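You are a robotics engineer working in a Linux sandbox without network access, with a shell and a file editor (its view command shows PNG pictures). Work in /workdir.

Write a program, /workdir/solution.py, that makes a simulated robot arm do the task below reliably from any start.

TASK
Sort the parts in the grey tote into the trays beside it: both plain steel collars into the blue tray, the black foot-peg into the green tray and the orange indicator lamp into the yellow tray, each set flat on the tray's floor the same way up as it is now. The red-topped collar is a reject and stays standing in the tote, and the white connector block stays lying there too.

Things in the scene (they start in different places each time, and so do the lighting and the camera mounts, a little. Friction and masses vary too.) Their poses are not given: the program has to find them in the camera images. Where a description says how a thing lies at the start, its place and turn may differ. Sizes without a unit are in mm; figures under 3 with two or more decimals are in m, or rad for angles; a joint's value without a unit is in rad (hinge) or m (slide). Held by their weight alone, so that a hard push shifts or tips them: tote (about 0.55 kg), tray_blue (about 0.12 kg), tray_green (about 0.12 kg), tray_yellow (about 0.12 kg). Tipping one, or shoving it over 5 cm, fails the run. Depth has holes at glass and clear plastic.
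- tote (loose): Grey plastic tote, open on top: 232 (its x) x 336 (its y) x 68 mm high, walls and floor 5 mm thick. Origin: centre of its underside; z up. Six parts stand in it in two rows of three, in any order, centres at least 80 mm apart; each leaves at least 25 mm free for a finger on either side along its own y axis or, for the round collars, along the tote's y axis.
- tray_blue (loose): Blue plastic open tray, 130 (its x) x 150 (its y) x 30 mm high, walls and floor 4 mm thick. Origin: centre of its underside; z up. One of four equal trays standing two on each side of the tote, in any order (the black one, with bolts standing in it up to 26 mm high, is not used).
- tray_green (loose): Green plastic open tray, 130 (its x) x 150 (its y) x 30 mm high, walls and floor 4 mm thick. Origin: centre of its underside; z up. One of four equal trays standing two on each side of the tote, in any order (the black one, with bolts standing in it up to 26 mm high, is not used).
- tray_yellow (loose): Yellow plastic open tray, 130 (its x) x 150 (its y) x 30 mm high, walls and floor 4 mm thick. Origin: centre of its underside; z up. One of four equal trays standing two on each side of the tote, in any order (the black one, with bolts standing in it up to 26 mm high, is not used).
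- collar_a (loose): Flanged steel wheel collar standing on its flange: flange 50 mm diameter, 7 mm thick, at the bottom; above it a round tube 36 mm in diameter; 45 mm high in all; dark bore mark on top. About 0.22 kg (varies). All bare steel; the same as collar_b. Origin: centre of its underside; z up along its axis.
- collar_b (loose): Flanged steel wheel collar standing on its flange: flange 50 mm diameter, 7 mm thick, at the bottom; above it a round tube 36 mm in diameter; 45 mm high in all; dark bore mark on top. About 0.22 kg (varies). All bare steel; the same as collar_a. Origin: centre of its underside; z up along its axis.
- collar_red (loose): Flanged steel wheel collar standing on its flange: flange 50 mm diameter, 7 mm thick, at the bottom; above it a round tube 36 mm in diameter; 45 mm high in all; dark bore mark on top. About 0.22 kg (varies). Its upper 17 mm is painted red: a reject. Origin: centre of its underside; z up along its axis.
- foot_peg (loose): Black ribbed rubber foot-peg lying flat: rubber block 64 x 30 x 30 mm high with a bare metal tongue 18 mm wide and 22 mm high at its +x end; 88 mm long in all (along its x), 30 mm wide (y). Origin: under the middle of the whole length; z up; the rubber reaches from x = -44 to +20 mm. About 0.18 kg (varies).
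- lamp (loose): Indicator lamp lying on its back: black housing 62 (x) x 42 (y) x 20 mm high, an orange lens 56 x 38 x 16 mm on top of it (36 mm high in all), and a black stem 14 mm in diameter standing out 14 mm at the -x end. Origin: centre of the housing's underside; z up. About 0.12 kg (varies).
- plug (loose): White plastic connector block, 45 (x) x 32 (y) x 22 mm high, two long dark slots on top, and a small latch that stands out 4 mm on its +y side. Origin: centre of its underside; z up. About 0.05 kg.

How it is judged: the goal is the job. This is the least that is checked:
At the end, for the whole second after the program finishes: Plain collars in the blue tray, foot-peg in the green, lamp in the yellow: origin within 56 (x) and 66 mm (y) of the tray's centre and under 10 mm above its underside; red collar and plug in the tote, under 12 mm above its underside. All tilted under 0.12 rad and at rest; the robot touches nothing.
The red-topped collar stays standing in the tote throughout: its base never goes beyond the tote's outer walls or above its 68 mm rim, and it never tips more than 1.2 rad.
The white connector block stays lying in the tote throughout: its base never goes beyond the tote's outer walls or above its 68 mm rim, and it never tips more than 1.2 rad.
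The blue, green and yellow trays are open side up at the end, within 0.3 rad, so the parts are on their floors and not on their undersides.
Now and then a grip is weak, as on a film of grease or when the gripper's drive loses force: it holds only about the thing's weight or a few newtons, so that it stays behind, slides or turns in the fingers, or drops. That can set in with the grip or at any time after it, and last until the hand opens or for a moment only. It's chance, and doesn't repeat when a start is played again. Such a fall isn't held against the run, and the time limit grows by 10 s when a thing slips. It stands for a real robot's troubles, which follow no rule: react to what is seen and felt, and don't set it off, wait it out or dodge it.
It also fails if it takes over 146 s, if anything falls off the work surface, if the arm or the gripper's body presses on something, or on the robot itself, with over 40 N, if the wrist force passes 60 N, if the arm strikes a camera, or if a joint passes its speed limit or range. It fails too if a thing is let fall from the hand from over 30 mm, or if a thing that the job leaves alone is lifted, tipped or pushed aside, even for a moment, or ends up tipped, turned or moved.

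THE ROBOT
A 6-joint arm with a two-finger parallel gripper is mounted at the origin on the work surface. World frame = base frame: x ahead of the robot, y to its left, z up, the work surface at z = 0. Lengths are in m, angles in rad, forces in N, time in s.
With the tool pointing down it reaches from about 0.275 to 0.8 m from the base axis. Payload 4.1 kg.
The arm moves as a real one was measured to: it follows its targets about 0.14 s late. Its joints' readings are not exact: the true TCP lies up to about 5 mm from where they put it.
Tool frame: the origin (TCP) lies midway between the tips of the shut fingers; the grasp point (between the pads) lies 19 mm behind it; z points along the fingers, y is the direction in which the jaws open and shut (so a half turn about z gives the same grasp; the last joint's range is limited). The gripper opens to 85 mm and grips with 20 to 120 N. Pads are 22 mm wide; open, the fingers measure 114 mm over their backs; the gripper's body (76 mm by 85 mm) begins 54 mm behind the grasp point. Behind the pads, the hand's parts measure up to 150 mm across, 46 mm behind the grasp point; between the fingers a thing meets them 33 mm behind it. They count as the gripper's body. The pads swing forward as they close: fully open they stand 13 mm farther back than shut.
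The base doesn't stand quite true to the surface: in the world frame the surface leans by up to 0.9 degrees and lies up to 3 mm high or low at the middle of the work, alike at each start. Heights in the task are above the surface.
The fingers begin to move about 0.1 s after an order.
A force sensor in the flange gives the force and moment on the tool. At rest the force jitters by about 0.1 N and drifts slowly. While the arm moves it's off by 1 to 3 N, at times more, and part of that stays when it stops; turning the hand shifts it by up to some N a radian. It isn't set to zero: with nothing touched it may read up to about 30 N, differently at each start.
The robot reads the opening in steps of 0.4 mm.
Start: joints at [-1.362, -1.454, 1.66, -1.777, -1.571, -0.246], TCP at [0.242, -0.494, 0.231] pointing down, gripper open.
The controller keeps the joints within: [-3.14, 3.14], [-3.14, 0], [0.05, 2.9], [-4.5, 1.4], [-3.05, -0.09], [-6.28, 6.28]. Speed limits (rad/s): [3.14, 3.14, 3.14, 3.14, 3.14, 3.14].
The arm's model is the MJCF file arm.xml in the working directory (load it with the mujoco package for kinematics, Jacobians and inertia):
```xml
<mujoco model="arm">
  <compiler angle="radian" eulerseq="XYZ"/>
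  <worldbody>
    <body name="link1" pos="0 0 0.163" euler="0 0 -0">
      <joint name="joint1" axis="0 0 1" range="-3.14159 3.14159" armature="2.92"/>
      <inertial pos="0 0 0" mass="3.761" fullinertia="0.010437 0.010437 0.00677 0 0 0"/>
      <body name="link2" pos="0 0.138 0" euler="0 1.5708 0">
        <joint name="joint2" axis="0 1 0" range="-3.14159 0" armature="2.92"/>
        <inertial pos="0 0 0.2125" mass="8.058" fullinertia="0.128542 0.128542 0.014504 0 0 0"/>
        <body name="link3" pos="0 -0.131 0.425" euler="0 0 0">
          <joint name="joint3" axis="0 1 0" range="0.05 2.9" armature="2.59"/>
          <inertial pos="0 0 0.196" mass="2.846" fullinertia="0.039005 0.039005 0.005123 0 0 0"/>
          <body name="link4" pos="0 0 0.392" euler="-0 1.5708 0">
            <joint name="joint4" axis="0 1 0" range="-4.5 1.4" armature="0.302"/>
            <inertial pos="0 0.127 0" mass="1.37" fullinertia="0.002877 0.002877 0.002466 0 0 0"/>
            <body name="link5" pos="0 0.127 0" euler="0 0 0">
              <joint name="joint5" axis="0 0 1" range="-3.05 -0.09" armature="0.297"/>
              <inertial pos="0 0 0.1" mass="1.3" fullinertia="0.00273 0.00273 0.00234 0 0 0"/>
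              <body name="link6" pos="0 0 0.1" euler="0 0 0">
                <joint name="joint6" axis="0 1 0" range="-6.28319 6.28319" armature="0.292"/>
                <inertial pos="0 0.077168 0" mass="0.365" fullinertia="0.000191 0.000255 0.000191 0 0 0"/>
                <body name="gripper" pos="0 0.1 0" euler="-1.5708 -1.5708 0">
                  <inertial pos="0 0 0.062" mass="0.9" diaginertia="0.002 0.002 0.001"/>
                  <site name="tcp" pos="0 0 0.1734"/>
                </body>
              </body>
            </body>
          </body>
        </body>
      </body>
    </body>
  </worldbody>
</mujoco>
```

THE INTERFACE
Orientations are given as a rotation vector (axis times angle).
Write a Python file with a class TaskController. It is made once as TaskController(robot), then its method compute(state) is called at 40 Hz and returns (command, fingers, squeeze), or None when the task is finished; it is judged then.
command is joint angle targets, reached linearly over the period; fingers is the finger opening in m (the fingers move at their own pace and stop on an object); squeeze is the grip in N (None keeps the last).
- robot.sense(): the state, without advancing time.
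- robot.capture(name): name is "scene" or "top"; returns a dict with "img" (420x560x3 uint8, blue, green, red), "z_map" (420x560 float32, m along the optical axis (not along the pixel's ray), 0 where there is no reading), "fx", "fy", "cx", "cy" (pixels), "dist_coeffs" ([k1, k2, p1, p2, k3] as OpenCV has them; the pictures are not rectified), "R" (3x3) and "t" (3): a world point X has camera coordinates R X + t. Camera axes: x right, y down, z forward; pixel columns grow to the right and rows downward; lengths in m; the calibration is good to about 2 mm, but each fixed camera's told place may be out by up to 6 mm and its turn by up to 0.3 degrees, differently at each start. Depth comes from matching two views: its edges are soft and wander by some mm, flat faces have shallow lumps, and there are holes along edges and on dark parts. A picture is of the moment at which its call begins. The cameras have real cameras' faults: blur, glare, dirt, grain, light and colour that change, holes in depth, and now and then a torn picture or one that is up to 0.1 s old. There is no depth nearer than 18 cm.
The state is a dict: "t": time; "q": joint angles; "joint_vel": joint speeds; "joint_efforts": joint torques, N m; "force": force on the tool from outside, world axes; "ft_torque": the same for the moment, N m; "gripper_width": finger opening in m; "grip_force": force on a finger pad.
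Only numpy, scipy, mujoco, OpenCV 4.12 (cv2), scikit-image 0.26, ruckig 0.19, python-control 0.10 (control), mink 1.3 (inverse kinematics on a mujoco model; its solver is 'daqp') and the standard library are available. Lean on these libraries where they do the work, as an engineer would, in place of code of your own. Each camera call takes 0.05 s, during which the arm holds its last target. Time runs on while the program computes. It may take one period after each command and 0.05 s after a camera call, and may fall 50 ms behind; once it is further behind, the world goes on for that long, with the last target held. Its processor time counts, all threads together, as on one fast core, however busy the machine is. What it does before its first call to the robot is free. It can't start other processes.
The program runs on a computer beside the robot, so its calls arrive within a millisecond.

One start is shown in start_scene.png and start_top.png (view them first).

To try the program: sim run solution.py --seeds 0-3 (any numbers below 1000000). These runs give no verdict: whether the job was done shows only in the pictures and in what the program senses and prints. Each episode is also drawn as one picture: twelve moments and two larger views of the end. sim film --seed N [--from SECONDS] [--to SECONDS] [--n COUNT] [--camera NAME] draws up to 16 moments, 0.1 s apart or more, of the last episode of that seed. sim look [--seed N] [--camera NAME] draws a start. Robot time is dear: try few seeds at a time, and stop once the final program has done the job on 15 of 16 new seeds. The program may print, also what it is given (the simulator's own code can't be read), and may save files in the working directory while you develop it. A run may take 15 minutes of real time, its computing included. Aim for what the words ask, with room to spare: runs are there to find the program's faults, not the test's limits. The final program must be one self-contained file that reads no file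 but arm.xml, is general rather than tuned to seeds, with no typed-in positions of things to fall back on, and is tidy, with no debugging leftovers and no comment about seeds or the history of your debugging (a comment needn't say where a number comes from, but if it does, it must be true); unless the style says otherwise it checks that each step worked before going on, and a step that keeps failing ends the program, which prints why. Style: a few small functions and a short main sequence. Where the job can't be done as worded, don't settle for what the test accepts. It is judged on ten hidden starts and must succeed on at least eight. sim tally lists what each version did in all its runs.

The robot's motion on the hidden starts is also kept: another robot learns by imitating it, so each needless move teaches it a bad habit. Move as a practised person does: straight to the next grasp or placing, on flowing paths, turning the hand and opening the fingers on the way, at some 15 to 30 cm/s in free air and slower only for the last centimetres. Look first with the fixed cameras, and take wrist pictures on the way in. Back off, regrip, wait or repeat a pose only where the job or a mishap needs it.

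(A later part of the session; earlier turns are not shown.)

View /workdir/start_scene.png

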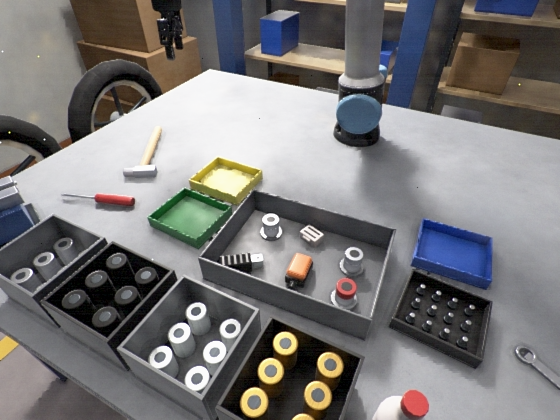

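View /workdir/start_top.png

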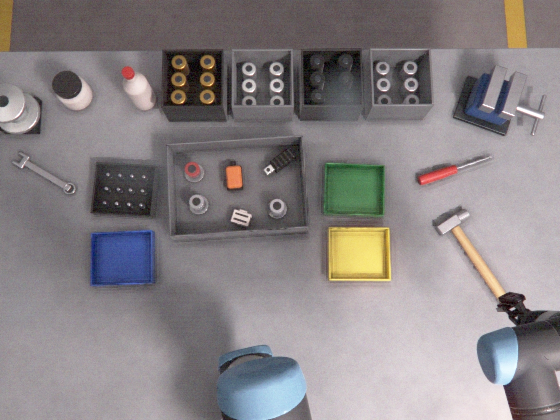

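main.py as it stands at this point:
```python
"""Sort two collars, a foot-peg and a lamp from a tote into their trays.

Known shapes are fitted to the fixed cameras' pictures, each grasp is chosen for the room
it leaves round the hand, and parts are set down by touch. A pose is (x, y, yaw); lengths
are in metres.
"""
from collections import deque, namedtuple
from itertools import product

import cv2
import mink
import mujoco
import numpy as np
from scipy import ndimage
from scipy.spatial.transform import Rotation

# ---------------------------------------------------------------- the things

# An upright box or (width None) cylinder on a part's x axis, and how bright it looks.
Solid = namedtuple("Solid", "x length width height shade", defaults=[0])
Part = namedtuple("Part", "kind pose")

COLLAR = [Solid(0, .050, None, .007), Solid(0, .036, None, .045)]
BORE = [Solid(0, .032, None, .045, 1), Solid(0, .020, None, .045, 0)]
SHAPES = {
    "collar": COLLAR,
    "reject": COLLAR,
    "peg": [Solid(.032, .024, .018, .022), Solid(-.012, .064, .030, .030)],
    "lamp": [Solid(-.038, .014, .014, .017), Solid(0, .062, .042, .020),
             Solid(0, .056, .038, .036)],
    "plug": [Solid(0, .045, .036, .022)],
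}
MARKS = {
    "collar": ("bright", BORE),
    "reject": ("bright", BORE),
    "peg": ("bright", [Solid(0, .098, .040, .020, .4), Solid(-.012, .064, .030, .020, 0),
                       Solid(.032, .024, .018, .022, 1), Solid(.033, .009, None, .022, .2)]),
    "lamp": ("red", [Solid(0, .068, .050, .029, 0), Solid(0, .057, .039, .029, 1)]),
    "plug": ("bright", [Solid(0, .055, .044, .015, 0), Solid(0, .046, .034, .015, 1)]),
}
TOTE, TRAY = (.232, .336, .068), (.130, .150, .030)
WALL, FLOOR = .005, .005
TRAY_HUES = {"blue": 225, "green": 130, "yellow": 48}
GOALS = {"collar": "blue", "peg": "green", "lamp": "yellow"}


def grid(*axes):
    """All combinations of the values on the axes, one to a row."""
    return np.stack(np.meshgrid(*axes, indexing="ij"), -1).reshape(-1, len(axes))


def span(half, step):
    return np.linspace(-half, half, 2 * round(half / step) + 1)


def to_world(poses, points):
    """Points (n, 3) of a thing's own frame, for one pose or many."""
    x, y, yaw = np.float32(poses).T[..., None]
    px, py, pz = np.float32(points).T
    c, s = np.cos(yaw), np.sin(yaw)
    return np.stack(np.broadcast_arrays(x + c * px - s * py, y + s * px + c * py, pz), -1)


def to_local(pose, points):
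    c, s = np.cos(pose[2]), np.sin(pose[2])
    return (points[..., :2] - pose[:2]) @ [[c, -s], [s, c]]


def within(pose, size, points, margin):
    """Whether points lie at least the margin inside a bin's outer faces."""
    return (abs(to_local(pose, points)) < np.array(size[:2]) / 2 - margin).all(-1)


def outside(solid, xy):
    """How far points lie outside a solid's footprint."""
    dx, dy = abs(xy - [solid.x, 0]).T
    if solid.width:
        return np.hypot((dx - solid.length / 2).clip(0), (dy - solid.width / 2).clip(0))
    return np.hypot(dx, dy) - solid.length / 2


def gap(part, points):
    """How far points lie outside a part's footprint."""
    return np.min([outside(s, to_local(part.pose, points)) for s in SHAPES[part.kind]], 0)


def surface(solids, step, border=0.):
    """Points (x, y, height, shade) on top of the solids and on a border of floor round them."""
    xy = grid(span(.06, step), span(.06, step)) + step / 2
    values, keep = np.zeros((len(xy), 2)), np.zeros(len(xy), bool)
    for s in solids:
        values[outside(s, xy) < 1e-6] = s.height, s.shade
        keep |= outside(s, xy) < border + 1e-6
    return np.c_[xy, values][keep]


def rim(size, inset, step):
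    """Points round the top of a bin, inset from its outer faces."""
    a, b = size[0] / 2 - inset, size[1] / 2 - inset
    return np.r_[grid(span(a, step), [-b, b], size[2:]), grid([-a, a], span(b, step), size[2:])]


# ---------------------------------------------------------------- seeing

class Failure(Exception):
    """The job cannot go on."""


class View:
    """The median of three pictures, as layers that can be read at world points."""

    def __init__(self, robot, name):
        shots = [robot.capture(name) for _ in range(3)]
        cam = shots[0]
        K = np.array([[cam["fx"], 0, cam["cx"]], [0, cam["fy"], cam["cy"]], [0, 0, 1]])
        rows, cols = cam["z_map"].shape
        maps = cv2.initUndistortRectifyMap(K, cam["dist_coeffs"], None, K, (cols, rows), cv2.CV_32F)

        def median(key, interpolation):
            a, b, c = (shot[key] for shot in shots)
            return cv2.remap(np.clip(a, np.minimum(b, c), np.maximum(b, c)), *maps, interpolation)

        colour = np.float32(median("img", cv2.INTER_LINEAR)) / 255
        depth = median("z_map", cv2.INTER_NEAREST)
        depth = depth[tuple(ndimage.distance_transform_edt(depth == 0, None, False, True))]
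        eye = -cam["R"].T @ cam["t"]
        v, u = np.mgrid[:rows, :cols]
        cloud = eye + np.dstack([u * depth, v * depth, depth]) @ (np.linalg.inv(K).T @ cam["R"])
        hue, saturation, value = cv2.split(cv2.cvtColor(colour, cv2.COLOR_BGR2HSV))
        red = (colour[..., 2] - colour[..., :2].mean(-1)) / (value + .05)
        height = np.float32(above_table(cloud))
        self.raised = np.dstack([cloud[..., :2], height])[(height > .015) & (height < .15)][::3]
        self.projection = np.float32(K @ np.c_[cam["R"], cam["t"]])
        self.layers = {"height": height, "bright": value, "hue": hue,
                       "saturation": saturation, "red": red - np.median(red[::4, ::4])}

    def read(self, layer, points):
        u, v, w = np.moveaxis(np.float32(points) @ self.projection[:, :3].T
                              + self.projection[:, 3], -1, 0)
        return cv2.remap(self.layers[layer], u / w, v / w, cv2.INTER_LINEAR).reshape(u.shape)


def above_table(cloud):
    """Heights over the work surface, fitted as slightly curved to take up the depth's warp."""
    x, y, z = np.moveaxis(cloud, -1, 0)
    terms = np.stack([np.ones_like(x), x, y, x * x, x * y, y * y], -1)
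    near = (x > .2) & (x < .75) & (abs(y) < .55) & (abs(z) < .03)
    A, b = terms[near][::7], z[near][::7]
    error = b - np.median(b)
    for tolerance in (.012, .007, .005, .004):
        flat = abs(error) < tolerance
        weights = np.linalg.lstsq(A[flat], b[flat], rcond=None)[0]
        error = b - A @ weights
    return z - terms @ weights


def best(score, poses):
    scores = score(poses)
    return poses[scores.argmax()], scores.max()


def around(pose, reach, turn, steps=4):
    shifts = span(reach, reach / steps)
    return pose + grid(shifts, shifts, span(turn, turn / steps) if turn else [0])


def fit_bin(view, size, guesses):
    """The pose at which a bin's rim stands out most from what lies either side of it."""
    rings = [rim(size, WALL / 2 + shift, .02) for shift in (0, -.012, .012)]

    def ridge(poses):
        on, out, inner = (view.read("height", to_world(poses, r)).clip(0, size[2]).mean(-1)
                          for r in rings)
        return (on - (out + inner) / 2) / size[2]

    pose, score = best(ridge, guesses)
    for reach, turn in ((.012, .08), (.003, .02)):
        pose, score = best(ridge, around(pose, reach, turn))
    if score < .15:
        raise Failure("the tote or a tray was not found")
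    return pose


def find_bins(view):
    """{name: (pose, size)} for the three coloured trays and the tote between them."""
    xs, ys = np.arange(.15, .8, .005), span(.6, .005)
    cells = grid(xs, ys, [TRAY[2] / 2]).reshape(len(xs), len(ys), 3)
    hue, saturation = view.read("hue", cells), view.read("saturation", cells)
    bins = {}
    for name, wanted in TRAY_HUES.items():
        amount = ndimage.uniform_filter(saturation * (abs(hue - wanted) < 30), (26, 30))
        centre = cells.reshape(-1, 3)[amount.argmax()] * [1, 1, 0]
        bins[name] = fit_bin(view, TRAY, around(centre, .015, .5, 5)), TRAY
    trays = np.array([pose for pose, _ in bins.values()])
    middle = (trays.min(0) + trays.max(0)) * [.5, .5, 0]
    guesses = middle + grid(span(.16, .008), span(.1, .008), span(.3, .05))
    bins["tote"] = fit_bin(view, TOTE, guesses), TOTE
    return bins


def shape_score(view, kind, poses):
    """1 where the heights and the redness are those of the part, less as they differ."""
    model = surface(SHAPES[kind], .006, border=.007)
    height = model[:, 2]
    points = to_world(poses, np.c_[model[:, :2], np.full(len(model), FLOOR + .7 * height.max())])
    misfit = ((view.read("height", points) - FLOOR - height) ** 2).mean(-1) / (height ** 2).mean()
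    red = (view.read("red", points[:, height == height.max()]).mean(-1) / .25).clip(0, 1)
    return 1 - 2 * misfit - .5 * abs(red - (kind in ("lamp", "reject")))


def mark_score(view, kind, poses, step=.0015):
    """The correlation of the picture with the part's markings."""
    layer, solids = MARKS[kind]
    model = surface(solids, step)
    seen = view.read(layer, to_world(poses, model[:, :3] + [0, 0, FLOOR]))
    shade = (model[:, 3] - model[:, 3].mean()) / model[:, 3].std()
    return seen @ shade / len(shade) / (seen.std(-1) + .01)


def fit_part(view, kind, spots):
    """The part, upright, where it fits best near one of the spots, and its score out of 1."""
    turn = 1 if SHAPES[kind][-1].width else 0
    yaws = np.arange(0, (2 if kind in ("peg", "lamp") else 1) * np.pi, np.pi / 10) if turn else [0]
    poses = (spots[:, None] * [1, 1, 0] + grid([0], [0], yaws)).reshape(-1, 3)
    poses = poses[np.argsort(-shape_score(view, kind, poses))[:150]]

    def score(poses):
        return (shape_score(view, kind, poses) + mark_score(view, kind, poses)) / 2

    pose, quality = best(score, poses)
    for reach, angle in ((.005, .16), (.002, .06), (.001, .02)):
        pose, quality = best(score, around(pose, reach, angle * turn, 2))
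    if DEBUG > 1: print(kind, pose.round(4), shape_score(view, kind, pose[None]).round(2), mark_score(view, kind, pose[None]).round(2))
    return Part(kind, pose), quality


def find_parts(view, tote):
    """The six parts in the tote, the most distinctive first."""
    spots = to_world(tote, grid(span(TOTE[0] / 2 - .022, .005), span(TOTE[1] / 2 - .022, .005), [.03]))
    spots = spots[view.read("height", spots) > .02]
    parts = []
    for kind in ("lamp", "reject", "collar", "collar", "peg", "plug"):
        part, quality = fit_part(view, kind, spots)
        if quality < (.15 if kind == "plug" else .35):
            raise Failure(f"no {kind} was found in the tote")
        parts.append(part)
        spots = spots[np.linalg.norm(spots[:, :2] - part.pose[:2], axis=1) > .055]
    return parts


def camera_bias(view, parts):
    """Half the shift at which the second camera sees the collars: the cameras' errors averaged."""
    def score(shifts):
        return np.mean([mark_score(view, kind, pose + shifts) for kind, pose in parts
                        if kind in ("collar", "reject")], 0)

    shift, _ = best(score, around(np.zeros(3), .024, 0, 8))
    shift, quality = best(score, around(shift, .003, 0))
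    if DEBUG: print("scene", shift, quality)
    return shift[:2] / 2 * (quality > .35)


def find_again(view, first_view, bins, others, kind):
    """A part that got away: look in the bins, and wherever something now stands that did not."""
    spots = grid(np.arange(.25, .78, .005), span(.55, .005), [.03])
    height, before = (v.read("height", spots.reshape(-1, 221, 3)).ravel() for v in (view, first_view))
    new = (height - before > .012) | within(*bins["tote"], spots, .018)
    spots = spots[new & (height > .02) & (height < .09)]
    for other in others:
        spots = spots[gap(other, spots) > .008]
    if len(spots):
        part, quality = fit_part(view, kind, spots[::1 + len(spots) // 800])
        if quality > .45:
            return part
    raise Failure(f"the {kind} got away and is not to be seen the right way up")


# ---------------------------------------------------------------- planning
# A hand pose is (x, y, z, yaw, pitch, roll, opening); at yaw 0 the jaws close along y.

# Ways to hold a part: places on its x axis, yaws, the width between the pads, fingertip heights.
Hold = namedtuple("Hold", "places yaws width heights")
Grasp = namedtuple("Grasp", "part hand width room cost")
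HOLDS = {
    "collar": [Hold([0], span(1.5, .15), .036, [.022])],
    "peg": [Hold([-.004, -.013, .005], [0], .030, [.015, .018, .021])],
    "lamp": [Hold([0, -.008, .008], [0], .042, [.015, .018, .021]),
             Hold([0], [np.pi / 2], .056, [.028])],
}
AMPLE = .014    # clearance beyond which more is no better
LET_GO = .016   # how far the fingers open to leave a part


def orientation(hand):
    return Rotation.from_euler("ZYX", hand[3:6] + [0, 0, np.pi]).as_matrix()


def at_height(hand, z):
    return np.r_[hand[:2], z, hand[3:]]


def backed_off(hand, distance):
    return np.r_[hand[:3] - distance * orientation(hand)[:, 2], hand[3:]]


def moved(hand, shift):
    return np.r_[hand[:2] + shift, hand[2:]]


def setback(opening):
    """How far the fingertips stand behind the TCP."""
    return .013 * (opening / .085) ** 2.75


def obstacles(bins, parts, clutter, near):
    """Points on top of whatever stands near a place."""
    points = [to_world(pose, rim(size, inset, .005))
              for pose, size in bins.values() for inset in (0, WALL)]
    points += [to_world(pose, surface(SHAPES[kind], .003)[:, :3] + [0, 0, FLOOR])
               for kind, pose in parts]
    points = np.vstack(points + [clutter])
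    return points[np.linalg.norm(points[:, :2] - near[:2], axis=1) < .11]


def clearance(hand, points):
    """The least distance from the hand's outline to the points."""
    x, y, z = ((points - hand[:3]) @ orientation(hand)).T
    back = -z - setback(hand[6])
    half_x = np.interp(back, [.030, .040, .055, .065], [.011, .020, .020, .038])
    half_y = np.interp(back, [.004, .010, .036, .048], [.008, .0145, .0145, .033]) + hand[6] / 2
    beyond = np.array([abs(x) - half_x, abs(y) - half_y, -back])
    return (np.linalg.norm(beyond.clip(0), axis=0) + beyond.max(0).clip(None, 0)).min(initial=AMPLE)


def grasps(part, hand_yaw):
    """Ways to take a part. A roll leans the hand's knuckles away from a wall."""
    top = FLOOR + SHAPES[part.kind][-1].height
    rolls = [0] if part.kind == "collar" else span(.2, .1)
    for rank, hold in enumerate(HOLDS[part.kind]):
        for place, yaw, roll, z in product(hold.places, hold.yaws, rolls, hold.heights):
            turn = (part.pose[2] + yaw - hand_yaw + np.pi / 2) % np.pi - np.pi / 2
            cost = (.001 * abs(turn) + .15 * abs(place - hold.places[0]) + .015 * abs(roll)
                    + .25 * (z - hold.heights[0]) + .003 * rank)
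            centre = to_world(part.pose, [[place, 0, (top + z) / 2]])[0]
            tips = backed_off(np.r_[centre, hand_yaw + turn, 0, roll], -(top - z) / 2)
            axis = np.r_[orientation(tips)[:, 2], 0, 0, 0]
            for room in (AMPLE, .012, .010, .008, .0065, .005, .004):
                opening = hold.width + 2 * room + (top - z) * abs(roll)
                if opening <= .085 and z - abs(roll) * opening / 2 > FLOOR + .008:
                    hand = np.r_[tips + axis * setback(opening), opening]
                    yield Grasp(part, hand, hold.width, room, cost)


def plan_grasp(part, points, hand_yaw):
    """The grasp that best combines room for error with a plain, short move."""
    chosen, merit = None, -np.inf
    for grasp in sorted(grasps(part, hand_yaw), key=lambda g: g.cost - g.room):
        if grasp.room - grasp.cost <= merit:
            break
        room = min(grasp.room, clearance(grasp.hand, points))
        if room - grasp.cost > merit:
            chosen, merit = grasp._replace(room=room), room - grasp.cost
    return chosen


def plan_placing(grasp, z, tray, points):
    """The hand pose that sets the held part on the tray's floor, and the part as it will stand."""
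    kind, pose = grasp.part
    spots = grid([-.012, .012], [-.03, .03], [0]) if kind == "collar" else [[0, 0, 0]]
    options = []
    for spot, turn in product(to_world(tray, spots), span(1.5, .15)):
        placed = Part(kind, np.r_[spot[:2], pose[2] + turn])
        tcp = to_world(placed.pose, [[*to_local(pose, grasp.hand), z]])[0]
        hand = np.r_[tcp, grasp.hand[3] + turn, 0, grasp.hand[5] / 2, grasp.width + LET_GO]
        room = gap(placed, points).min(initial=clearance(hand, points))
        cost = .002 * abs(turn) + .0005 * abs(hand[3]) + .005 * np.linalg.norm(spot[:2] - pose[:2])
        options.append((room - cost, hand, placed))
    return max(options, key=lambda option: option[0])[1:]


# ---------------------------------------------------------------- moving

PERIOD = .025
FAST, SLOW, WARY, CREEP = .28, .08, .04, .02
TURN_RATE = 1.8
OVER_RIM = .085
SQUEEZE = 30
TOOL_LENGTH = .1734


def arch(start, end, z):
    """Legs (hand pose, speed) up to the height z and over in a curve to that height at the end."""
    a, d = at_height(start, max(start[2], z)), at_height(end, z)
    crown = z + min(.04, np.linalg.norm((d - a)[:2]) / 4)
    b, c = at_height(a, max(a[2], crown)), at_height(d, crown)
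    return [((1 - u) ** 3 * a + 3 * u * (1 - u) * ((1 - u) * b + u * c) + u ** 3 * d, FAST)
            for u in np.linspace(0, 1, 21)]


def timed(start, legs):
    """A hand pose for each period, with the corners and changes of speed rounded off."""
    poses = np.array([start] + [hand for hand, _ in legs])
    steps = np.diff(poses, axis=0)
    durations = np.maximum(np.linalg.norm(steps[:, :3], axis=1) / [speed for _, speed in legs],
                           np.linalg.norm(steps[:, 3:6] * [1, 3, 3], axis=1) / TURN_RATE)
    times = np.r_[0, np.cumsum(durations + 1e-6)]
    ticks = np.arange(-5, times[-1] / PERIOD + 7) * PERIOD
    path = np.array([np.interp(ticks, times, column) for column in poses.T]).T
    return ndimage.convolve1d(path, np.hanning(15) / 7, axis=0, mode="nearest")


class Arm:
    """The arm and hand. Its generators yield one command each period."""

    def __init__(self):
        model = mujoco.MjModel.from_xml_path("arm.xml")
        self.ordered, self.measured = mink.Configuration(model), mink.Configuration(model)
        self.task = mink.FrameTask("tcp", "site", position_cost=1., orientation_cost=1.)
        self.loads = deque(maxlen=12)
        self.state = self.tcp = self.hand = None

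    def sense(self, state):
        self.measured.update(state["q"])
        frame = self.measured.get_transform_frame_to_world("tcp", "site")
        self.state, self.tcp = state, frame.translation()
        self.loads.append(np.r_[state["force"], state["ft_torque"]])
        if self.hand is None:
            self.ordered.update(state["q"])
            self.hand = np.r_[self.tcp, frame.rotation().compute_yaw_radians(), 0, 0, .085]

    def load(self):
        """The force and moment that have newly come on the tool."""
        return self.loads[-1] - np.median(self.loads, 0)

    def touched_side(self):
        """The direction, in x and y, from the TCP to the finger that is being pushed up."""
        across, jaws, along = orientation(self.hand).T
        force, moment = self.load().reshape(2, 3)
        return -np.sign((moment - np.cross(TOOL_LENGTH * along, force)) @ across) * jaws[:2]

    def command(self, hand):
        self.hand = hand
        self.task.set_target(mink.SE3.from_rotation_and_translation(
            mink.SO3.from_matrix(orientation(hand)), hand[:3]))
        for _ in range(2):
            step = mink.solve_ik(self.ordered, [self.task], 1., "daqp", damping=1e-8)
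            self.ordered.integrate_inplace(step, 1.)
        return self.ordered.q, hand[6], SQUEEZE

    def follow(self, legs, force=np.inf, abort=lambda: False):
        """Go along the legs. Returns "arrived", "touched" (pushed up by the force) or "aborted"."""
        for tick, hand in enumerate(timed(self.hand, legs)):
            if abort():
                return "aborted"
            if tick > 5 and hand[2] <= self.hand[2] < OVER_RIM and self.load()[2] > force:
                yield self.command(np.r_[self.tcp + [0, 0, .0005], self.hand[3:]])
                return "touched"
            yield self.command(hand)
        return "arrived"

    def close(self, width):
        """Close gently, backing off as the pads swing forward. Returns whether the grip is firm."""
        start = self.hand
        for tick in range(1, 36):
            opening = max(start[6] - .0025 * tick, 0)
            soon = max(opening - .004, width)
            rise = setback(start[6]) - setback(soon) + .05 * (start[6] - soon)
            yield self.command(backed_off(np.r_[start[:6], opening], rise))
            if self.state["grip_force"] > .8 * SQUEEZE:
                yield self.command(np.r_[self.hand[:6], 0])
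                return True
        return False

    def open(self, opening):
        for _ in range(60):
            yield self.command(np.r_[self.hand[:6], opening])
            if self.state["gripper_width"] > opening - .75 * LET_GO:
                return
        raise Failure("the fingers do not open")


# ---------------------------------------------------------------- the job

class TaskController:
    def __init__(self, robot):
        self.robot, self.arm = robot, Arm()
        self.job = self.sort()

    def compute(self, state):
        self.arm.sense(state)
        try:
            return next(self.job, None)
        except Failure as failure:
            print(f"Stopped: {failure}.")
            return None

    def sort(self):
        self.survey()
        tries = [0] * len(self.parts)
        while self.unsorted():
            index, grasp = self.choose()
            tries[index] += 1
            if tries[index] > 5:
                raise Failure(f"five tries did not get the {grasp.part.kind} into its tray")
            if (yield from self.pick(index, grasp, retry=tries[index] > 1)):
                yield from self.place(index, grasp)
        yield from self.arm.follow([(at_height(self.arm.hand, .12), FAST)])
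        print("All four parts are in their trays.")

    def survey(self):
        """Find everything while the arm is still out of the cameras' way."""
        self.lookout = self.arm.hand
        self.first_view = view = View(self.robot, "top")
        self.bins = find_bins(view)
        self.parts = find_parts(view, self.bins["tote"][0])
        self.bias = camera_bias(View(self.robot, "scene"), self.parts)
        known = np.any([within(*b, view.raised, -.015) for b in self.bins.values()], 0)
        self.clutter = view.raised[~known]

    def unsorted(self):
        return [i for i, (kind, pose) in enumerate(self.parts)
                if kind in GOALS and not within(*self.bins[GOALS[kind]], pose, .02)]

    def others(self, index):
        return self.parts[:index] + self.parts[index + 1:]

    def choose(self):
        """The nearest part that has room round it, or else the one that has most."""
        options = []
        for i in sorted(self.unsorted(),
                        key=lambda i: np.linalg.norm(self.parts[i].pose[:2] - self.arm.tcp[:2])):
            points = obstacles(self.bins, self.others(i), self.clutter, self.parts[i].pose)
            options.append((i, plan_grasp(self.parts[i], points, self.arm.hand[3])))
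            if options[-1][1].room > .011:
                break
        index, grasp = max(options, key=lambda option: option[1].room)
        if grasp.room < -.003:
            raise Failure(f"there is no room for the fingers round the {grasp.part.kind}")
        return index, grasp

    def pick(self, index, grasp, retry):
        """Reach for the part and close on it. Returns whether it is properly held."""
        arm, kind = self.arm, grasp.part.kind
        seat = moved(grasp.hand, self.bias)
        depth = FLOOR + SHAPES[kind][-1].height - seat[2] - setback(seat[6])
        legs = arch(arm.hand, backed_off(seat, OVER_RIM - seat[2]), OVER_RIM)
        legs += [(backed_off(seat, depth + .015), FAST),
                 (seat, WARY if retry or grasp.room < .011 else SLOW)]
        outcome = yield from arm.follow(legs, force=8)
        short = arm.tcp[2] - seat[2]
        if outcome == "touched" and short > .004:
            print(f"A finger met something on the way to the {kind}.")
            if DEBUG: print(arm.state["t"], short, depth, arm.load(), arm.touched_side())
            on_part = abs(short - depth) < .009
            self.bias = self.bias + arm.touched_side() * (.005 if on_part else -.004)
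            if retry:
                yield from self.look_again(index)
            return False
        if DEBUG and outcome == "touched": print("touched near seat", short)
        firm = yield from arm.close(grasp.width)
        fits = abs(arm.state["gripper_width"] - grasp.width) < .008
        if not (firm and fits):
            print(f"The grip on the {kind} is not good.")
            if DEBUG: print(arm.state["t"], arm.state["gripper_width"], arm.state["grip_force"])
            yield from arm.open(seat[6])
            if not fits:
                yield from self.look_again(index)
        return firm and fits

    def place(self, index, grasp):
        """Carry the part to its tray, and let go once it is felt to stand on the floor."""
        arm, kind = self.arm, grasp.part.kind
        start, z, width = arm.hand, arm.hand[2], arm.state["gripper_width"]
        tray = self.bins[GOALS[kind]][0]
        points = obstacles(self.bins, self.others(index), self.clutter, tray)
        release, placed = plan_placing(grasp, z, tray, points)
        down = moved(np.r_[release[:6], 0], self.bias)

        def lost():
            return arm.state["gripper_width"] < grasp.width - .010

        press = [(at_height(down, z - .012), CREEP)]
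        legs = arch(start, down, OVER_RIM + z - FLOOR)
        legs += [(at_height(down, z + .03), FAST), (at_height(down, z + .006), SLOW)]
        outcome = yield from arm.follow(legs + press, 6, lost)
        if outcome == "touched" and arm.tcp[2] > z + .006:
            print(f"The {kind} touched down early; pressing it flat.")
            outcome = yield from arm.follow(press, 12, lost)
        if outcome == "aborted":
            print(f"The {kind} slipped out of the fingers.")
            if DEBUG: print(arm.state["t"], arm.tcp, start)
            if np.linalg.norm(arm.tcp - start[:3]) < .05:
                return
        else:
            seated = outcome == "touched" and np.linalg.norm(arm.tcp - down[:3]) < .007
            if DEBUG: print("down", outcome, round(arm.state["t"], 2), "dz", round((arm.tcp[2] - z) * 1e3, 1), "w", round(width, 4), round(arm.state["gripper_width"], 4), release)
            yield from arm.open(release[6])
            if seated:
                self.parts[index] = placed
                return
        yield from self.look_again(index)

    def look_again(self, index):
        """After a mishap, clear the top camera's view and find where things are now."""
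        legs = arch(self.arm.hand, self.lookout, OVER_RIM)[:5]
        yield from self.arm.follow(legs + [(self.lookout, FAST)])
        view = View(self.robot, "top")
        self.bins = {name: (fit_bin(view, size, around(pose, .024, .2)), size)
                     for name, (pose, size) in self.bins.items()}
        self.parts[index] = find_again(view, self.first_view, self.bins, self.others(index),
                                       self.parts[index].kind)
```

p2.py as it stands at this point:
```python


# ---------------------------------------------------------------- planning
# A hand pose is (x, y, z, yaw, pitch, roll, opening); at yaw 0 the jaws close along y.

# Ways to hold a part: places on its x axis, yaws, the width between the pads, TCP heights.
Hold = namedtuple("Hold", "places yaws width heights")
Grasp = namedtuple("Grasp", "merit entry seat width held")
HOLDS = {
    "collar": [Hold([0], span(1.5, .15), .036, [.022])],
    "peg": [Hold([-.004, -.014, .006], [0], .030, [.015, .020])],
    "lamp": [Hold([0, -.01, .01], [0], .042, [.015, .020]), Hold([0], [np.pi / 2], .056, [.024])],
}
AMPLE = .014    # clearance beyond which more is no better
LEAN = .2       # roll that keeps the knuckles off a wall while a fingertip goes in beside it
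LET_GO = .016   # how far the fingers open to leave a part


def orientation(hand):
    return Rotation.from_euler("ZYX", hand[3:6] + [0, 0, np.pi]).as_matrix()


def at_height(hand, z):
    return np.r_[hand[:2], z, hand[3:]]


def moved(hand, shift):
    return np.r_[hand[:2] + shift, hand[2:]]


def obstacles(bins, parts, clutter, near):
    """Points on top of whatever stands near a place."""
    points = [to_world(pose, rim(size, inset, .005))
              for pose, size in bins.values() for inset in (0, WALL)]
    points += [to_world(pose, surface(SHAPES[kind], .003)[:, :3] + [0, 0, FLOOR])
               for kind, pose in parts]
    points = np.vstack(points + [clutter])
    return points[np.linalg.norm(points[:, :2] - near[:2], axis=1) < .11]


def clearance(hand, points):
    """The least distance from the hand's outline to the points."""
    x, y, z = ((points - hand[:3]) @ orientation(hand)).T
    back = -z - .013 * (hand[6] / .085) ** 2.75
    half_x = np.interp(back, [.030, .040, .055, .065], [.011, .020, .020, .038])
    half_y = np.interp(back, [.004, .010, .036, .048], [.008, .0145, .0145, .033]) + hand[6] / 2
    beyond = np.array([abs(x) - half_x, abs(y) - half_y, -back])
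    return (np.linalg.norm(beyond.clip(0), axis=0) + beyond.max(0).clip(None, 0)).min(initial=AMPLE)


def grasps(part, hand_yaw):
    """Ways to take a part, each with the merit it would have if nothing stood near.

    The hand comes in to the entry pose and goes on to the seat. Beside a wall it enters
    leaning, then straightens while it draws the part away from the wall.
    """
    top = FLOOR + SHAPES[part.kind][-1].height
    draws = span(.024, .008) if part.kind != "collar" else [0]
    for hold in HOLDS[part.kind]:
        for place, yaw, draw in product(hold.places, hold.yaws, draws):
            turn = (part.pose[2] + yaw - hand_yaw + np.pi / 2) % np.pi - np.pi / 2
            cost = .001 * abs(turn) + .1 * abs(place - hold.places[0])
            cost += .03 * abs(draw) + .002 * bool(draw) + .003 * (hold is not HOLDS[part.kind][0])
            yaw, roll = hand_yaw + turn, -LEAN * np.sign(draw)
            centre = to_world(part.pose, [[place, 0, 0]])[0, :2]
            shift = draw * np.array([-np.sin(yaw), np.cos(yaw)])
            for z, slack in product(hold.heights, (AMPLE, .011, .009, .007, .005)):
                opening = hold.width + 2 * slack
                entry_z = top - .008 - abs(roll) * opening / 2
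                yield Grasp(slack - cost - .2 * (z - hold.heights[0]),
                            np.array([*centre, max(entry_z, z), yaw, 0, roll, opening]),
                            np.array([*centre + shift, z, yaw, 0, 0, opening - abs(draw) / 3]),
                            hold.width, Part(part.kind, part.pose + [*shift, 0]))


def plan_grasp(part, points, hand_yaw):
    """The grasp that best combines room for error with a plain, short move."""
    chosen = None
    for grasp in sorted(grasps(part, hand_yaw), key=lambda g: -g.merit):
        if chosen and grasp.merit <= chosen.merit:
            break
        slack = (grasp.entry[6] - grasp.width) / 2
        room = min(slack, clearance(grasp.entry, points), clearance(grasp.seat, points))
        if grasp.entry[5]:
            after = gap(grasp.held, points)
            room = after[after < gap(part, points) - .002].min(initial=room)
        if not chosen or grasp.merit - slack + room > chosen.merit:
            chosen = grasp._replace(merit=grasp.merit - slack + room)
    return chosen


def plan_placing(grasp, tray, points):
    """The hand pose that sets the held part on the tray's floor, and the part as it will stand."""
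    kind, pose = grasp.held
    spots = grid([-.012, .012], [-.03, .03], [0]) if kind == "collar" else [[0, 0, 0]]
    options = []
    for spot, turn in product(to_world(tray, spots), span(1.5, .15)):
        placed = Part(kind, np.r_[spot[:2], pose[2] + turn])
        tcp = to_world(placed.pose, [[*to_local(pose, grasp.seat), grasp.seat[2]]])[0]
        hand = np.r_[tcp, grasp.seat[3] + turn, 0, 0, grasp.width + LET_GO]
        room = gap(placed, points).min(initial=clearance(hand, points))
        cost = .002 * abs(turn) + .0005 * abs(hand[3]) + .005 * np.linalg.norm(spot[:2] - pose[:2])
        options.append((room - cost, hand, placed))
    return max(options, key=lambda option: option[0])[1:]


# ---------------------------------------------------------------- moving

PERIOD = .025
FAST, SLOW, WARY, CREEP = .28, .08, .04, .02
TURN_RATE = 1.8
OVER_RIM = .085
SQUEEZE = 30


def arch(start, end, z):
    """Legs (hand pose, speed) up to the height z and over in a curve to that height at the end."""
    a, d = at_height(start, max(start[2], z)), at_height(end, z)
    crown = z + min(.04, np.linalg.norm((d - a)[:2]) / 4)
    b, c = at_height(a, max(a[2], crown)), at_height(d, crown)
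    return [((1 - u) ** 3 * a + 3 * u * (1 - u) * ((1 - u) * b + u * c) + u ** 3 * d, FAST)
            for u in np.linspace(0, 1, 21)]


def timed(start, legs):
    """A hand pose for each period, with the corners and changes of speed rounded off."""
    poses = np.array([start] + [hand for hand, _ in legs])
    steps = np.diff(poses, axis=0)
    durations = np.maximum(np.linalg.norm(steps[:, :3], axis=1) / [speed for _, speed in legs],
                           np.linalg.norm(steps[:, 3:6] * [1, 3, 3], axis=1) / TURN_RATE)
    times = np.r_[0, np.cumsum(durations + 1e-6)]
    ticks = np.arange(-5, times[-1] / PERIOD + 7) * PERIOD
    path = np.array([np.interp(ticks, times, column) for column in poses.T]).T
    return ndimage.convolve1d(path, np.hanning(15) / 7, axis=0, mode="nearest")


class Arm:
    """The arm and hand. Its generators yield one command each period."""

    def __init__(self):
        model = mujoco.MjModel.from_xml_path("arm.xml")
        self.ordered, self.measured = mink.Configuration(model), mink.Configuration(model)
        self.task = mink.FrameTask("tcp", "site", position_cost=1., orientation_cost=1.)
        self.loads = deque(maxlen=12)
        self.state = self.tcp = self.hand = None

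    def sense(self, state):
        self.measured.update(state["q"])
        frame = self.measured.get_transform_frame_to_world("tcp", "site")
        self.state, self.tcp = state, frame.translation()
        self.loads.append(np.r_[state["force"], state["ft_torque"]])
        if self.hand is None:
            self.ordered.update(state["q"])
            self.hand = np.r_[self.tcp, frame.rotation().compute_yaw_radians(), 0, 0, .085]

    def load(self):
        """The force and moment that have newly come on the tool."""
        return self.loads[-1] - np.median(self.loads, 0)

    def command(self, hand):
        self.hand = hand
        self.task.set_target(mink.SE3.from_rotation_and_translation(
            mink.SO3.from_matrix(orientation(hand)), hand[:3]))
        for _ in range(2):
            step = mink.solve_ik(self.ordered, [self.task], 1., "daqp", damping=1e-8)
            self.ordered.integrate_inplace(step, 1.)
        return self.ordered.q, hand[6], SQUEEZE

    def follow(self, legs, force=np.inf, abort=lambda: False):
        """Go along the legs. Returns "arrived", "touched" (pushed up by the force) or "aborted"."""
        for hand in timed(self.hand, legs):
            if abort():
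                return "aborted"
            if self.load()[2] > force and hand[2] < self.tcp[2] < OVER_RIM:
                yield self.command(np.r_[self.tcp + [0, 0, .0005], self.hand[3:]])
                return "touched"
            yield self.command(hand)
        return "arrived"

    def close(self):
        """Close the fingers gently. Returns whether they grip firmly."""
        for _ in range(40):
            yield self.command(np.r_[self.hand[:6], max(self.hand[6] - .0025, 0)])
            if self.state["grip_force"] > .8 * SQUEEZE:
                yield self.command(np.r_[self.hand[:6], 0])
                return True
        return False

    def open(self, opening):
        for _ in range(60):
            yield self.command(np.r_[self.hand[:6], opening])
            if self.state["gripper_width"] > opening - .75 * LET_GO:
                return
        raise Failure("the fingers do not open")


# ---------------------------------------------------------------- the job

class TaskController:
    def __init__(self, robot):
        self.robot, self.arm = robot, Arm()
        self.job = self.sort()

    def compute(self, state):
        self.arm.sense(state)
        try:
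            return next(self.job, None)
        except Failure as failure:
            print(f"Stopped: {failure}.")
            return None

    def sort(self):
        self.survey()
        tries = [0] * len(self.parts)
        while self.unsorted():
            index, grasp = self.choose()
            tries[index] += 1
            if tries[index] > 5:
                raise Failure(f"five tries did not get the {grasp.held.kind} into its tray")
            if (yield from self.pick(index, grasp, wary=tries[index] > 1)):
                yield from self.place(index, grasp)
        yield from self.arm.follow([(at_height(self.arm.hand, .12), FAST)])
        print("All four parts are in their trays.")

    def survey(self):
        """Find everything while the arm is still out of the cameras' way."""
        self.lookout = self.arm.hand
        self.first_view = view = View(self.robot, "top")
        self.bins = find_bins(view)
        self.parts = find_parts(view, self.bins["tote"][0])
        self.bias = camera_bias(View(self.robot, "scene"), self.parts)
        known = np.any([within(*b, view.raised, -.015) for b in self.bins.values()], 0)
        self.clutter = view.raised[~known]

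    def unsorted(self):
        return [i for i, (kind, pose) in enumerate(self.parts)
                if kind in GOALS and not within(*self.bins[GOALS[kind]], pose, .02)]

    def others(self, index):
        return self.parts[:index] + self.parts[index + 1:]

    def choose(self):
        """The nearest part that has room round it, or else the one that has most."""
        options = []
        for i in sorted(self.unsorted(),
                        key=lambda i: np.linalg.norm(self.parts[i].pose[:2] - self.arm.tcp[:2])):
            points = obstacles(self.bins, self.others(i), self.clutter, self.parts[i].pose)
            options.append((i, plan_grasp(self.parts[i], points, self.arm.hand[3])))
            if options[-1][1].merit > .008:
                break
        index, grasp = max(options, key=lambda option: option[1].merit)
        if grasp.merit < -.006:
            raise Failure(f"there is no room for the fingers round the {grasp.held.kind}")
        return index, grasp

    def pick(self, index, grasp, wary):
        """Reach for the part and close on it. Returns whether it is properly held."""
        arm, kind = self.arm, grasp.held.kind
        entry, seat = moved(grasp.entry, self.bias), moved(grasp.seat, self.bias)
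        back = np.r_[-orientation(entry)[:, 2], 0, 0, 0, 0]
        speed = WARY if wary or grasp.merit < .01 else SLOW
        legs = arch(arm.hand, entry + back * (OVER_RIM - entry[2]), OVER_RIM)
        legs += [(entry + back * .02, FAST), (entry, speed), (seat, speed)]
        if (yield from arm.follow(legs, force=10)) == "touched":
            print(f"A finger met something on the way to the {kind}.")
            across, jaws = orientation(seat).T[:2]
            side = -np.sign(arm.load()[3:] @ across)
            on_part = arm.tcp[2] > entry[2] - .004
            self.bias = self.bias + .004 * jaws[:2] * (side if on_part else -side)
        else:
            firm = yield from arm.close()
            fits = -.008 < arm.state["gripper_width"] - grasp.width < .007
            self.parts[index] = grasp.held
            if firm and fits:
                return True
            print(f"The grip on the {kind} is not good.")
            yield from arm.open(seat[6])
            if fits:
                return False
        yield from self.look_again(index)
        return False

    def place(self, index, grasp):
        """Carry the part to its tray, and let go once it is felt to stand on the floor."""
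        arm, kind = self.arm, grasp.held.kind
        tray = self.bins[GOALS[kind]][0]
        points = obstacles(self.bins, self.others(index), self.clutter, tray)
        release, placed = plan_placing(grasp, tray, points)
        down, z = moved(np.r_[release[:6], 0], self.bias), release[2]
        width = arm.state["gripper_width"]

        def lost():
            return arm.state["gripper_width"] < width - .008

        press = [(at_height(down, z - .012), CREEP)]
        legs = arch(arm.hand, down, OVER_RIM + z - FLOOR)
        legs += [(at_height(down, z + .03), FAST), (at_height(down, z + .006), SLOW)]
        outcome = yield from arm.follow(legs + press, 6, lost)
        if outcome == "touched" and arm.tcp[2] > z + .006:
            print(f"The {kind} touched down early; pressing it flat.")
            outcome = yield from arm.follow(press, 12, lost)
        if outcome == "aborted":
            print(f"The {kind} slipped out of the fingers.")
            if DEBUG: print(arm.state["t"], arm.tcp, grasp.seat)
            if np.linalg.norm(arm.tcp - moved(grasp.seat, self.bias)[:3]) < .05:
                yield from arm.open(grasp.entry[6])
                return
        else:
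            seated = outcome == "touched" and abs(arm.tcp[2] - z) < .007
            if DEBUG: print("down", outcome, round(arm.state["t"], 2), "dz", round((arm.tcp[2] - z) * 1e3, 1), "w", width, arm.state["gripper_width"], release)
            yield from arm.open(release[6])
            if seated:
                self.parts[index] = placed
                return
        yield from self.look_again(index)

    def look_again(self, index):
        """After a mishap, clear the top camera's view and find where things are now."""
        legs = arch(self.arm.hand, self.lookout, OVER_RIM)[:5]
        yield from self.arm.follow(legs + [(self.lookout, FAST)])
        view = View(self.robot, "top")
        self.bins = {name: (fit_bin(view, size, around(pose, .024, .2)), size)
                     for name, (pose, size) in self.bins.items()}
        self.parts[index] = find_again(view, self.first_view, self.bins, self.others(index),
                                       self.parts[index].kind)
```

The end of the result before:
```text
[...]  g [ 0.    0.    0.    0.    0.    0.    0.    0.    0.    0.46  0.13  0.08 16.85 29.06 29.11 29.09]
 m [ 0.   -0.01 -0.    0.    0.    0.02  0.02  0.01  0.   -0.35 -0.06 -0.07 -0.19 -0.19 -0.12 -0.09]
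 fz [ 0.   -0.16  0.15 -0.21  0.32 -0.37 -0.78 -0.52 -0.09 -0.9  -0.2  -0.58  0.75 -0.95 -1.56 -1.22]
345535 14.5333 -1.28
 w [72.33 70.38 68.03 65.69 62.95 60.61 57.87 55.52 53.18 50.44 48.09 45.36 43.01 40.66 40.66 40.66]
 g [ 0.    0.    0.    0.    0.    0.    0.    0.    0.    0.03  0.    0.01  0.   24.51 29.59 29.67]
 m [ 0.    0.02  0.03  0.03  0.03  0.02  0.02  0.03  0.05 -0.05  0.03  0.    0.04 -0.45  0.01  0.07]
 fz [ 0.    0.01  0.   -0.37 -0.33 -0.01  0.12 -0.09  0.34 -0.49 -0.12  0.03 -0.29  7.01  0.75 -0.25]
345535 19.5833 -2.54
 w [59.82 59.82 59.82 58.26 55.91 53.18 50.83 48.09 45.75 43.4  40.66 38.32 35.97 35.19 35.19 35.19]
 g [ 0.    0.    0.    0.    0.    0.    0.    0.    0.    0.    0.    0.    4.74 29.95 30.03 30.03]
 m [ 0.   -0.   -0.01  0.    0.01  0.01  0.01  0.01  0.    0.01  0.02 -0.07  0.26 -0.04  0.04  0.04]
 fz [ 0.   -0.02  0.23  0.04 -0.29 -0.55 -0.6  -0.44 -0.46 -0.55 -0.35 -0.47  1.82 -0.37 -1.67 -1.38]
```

```bash
cd /workdir; cat > ed.py <<'E'
s=open('main.py').read()
def cut(a,b,new):
    global s
    i=s.index(a);j=s.index(b,i) if b else len(s);s=s[:i]+new+s[j:]
def rep(a,b):
    global s
    assert a in s,a
    s=s.replace(a,b)
def save(): open('main.py','w').write(s)
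E
python3 - <<'E'
from ed import *
rep('0, grasp.hand[5] / 2, grasp.width','0, 0, grasp.width')
rep('''        start, z, width = arm.hand, arm.hand[2], arm.state["gripper_width"]
''','''        start = arm.hand
        if DEBUG: width = arm.state["gripper_width"]
        z = start[2] - abs(start[5]) * grasp.width / 2  # a leaning grip rocks the part onto an edge
''')
rep('''< .05:
                return''','''< .05:
                yield from arm.open(grasp.hand[6])
                return''')
rep('seated = outcome == "touched" and np.linalg.norm(arm.tcp - down[:3]) < .007','seated = arm.tcp[2] < z + .008')
rep('arm.tcp[2] > z + .006','arm.tcp[2] > z + .008')
rep('z + .006), SLOW','z + .007), SLOW')
rep('''        if quality > .45:''','''        if DEBUG: print("again", part, quality, shape_score(view, kind, part.pose[None]), mark_score(view, kind, part.pose[None]))
        if quality > .45:''')
save()
E
cat > drop.py <<'E'

Dev=TaskController
class TaskController(Dev):
    done=set();at=None
    def place(s,i,g):
        if i not in s.done: s.done.add(i);s.at=s.arm.state['t']+np.random.default_rng().uniform(.3,1.4)
        yield from super().place(i,g)
    def compute(s,st):
        c=super().compute(st)
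        if c and s.at and 0<st['t']-s.at<.15: c=(c[0],.046 if st['gripper_width']>.038 else st['gripper_width']+.003,c[2])
        return c
    def look_again(s,i):
        try: yield from super().look_again(i)
        except Failure as f: print('FAILED',f);s.parts[i]=Part('plug',np.array([.3,0,0.]))
E
cat main.py tail.py drop.py > droptest.py; sim run droptest.py --seeds 3-5 | grep -v 'END\|GRASP'
```

```text
seed 3: ran (53.26 s, 0.58 s of it while the program computed)
  peaks (forces smoothed over 0.04 s; joint_speed as a share of its limit): {'wrist_N': 32.44, 'joint_speed': 0.3}
  printed:
    scene [0.0015 0.006  0.    ] 0.8365910160432718
    The collar slipped out of the fingers.
    5.3833 [0.6387 0.1536 0.1307] [ 0.6243 -0.0584  0.0222 -1.05    0.      0.      0.    ]
    again Part(kind='collar', pose=array([0.493, 0.162, 0.   ])) 0.24666615402431413 [0.0472] [0.4461]
    FAILED the collar got away and is not to be seen the right way up
    The lamp slipped out of the fingers.
    13.075 [ 0.519  -0.0462  0.1164] [ 0.5357  0.0031  0.0145 -0.1742  0.      0.      0.    ]
    again Part(kind='lamp', pose=array([0.533 , 0.009 , 5.6149])) 0.7877059898791745 [0.7508] [0.8246]
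    The peg slipped out of the fingers.
    20.5917 [ 0.6037 -0.1093  0.125 ] [ 0.5617  0.0994  0.0157 -1.0125  0.      0.      0.    ]
    again Part(kind='peg', pose=array([ 0.572, -0.127,  0.07 ])) 0.6405221751174108 [0.6076] [0.6734]
    down touched 29.19 dz 7.8 w 0.0411 0.0411 [ 0.453  -0.2814  0.0167 -0.6683  0.      0.      0.058 ]
    A finger met something on the way to the collar.
    31.2417 0.02349907202049841 0.02800000154972076 [-7.2386  2.291  27.773   0.3292  2.5187 -0.1158] [-0.7833 -0.6216]
    A finger met something on the way to the collar.
    32.6667 0.007310548492465117 0.02800000154972076 [-3.6372  2.4375 17.7466  0.241   1.313  -0.1182] [-0.7833 -0.6216]
    again Part(kind='collar', pose=array([ 0.533, -0.087,  0.   ])) 0.7261144311304657 [0.5961] [0.8561]
    A finger met something on the way to the collar.
    38.425 0.007042220240026091 0.02800000154972076 [-5.4594  3.0003 19.4991  0.3237  1.6083 -0.1463] [-0.6816 -0.7317]
    again Part(kind='collar', pose=array([ 0.533, -0.087,  0.   ])) 0.7450850824745406 [0.6336] [0.8566]
    A finger met something on the way to the collar.
    44.1 0.008636993644371326 0.02800000154972076 [-9.5303  5.203  28.114   0.5919  2.7869 -0.2952] [-0.5646 -0.8253]
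    again Part(kind='collar', pose=array([ 0.5335, -0.087 ,  0.    ])) 0.7162856439524721 [0.5909] [0.8416]
    A finger met something on the way to the collar.
    49.4 0.02430121327288328 0.02800000154972076 [-9.0909  3.6659 37.0162  0.214   3.1375 -0.1862] [-0.6816 -0.7317]
    again Part(kind='collar', pose=array([ 0.5335, -0.0875,  0.    ])) 0.7467888715164505 [0.6289] [0.8647]
    Stopped: five tries did not get the collar into its tray.
    data/r137339.pkl
seed 4: ran (46.42 s, 0.47 s of it while the program computed)
  peaks (forces smoothed over 0.04 s; joint_speed as a share of its limit): {'wrist_N': 26.31, 'joint_speed': 0.73}
  printed:
    scene [-0.0045 -0.0045  0.    ] 0.7710242115197602
    The peg slipped out of the fingers.
    4.8917 [ 0.5051 -0.1159  0.1245] [0.4913 0.0043 0.0155 0.03   0.     0.     0.    ]
    again Part(kind='peg', pose=array([ 0.5365, -0.047 ,  5.0865])) 0.6928708647502366 [0.6744] [0.7114]
    down touched 12.93 dz 3.6 w 0.0293 0.0289 [ 0.5298 -0.2855  0.0157 -1.1966  0.      0.      0.046 ]
    The collar slipped out of the fingers.
    17.55 [0.3867 0.2402 0.1068] [ 0.5968  0.0042  0.0222 -0.3     0.      0.      0.    ]
    again Part(kind='collar', pose=array([0.404, 0.319, 0.   ])) 0.17731840928076503 [0.2918] [0.0628]
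    FAILED the collar got away and is not to be seen the right way up
    The collar slipped out of the fingers.
    26.125 [0.3783 0.251  0.0451] [ 0.4932  0.0741  0.0222 -0.45    0.      0.      0.    ]
    again Part(kind='collar', pose=array([0.3435, 0.324 , 0.    ])) 0.24396924361291705 [0.3172] [0.1708]
    FAILED the collar got away and is not to be seen the right way up
    The lamp slipped out of the fingers.
    34.475 [ 0.5301 -0.0195  0.1245] [ 0.6021  0.1021  0.0209 -0.4042  0.      0.2     0.    ]
    again Part(kind='lamp', pose=array([ 0.5255, -0.056 ,  1.0625])) 0.8568109258299249 [0.834] [0.8796]
    down touched 43.08 dz 1.8 w 0.0411 0.0411 [ 0.3634 -0.2933  0.0145 -2.2291  0.      0.      0.058 ]
    All four parts are in their trays.
    bins moved [array([ 0.7, -2.3]), array([-0.8, -0.7]), array([3.7, 0. ]), array([ 1.5, -2.3])]
    data/r117202.pkl
seed 5: ran (41.99 s, 0.62 s of it while the program computed)
  peaks (forces smoothed over 0.04 s; joint_speed as a share of its limit): {'wrist_N': 23.01, 'joint_speed': 0.78}
  printed:
    scene [ 0.0015 -0.003   0.    ] 0.831343297246303
    The collar slipped out of the fingers.
    4.9833 [0.6148 0.0374 0.1287] [ 0.6267 -0.0556  0.0222 -0.3     0.      0.      0.    ]
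    again Part(kind='collar', pose=array([ 0.5775, -0.0595,  0.    ])) 0.1726945748876009 [0.2679] [0.0775]
    FAILED the collar got away and is not to be seen the right way up
    The collar slipped out of the fingers.
    12.5417 [0.5562 0.1435 0.1307] [ 0.5533  0.0519  0.0222 -1.05    0.      0.      0.    ]
    again Part(kind='collar', pose=array([ 0.5805, -0.059 ,  0.    ])) 0.2242903346589024 [0.2063] [0.2423]
    FAILED the collar got away and is not to be seen the right way up
    The peg slipped out of the fingers.
    20.8667 [ 0.5466 -0.0338  0.1283] [ 0.6409  0.1302  0.0219 -0.4142  0.      0.2     0.    ]
    again Part(kind='peg', pose=array([ 0.515 , -0.007 ,  0.6383])) 0.6781907513824839 [0.5889] [0.7674]
    The lamp slipped out of the fingers.
    28.825 [0.4016 0.3    0.1021] [ 0.5137  0.1371  0.0203 -2.1691  0.     -0.2     0.    ]
    again Part(kind='lamp', pose=array([0.3455, 0.3015, 4.6724])) 0.4882139004617287 [0.687] [0.2895]
    down touched 38.5 dz 1.2 w 0.0297 0.0297 [ 0.406  -0.2663  0.0151 -2.5033  0.      0.      0.046 ]
    All four parts are in their trays.
    bins moved [array([-2.2, -0.7]), array([2.3, 0.7]), array([0. , 0.7]), array([ 0. , -2.2])]
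    data/r175946.pkl
seed 3 drawn, picture: /workdir/pics/film_18_3.png
seed 4 drawn, picture: /workdir/pics/film_18_4.png
seed 5 drawn, picture: /workdir/pics/film_18_5.png
3 run
```

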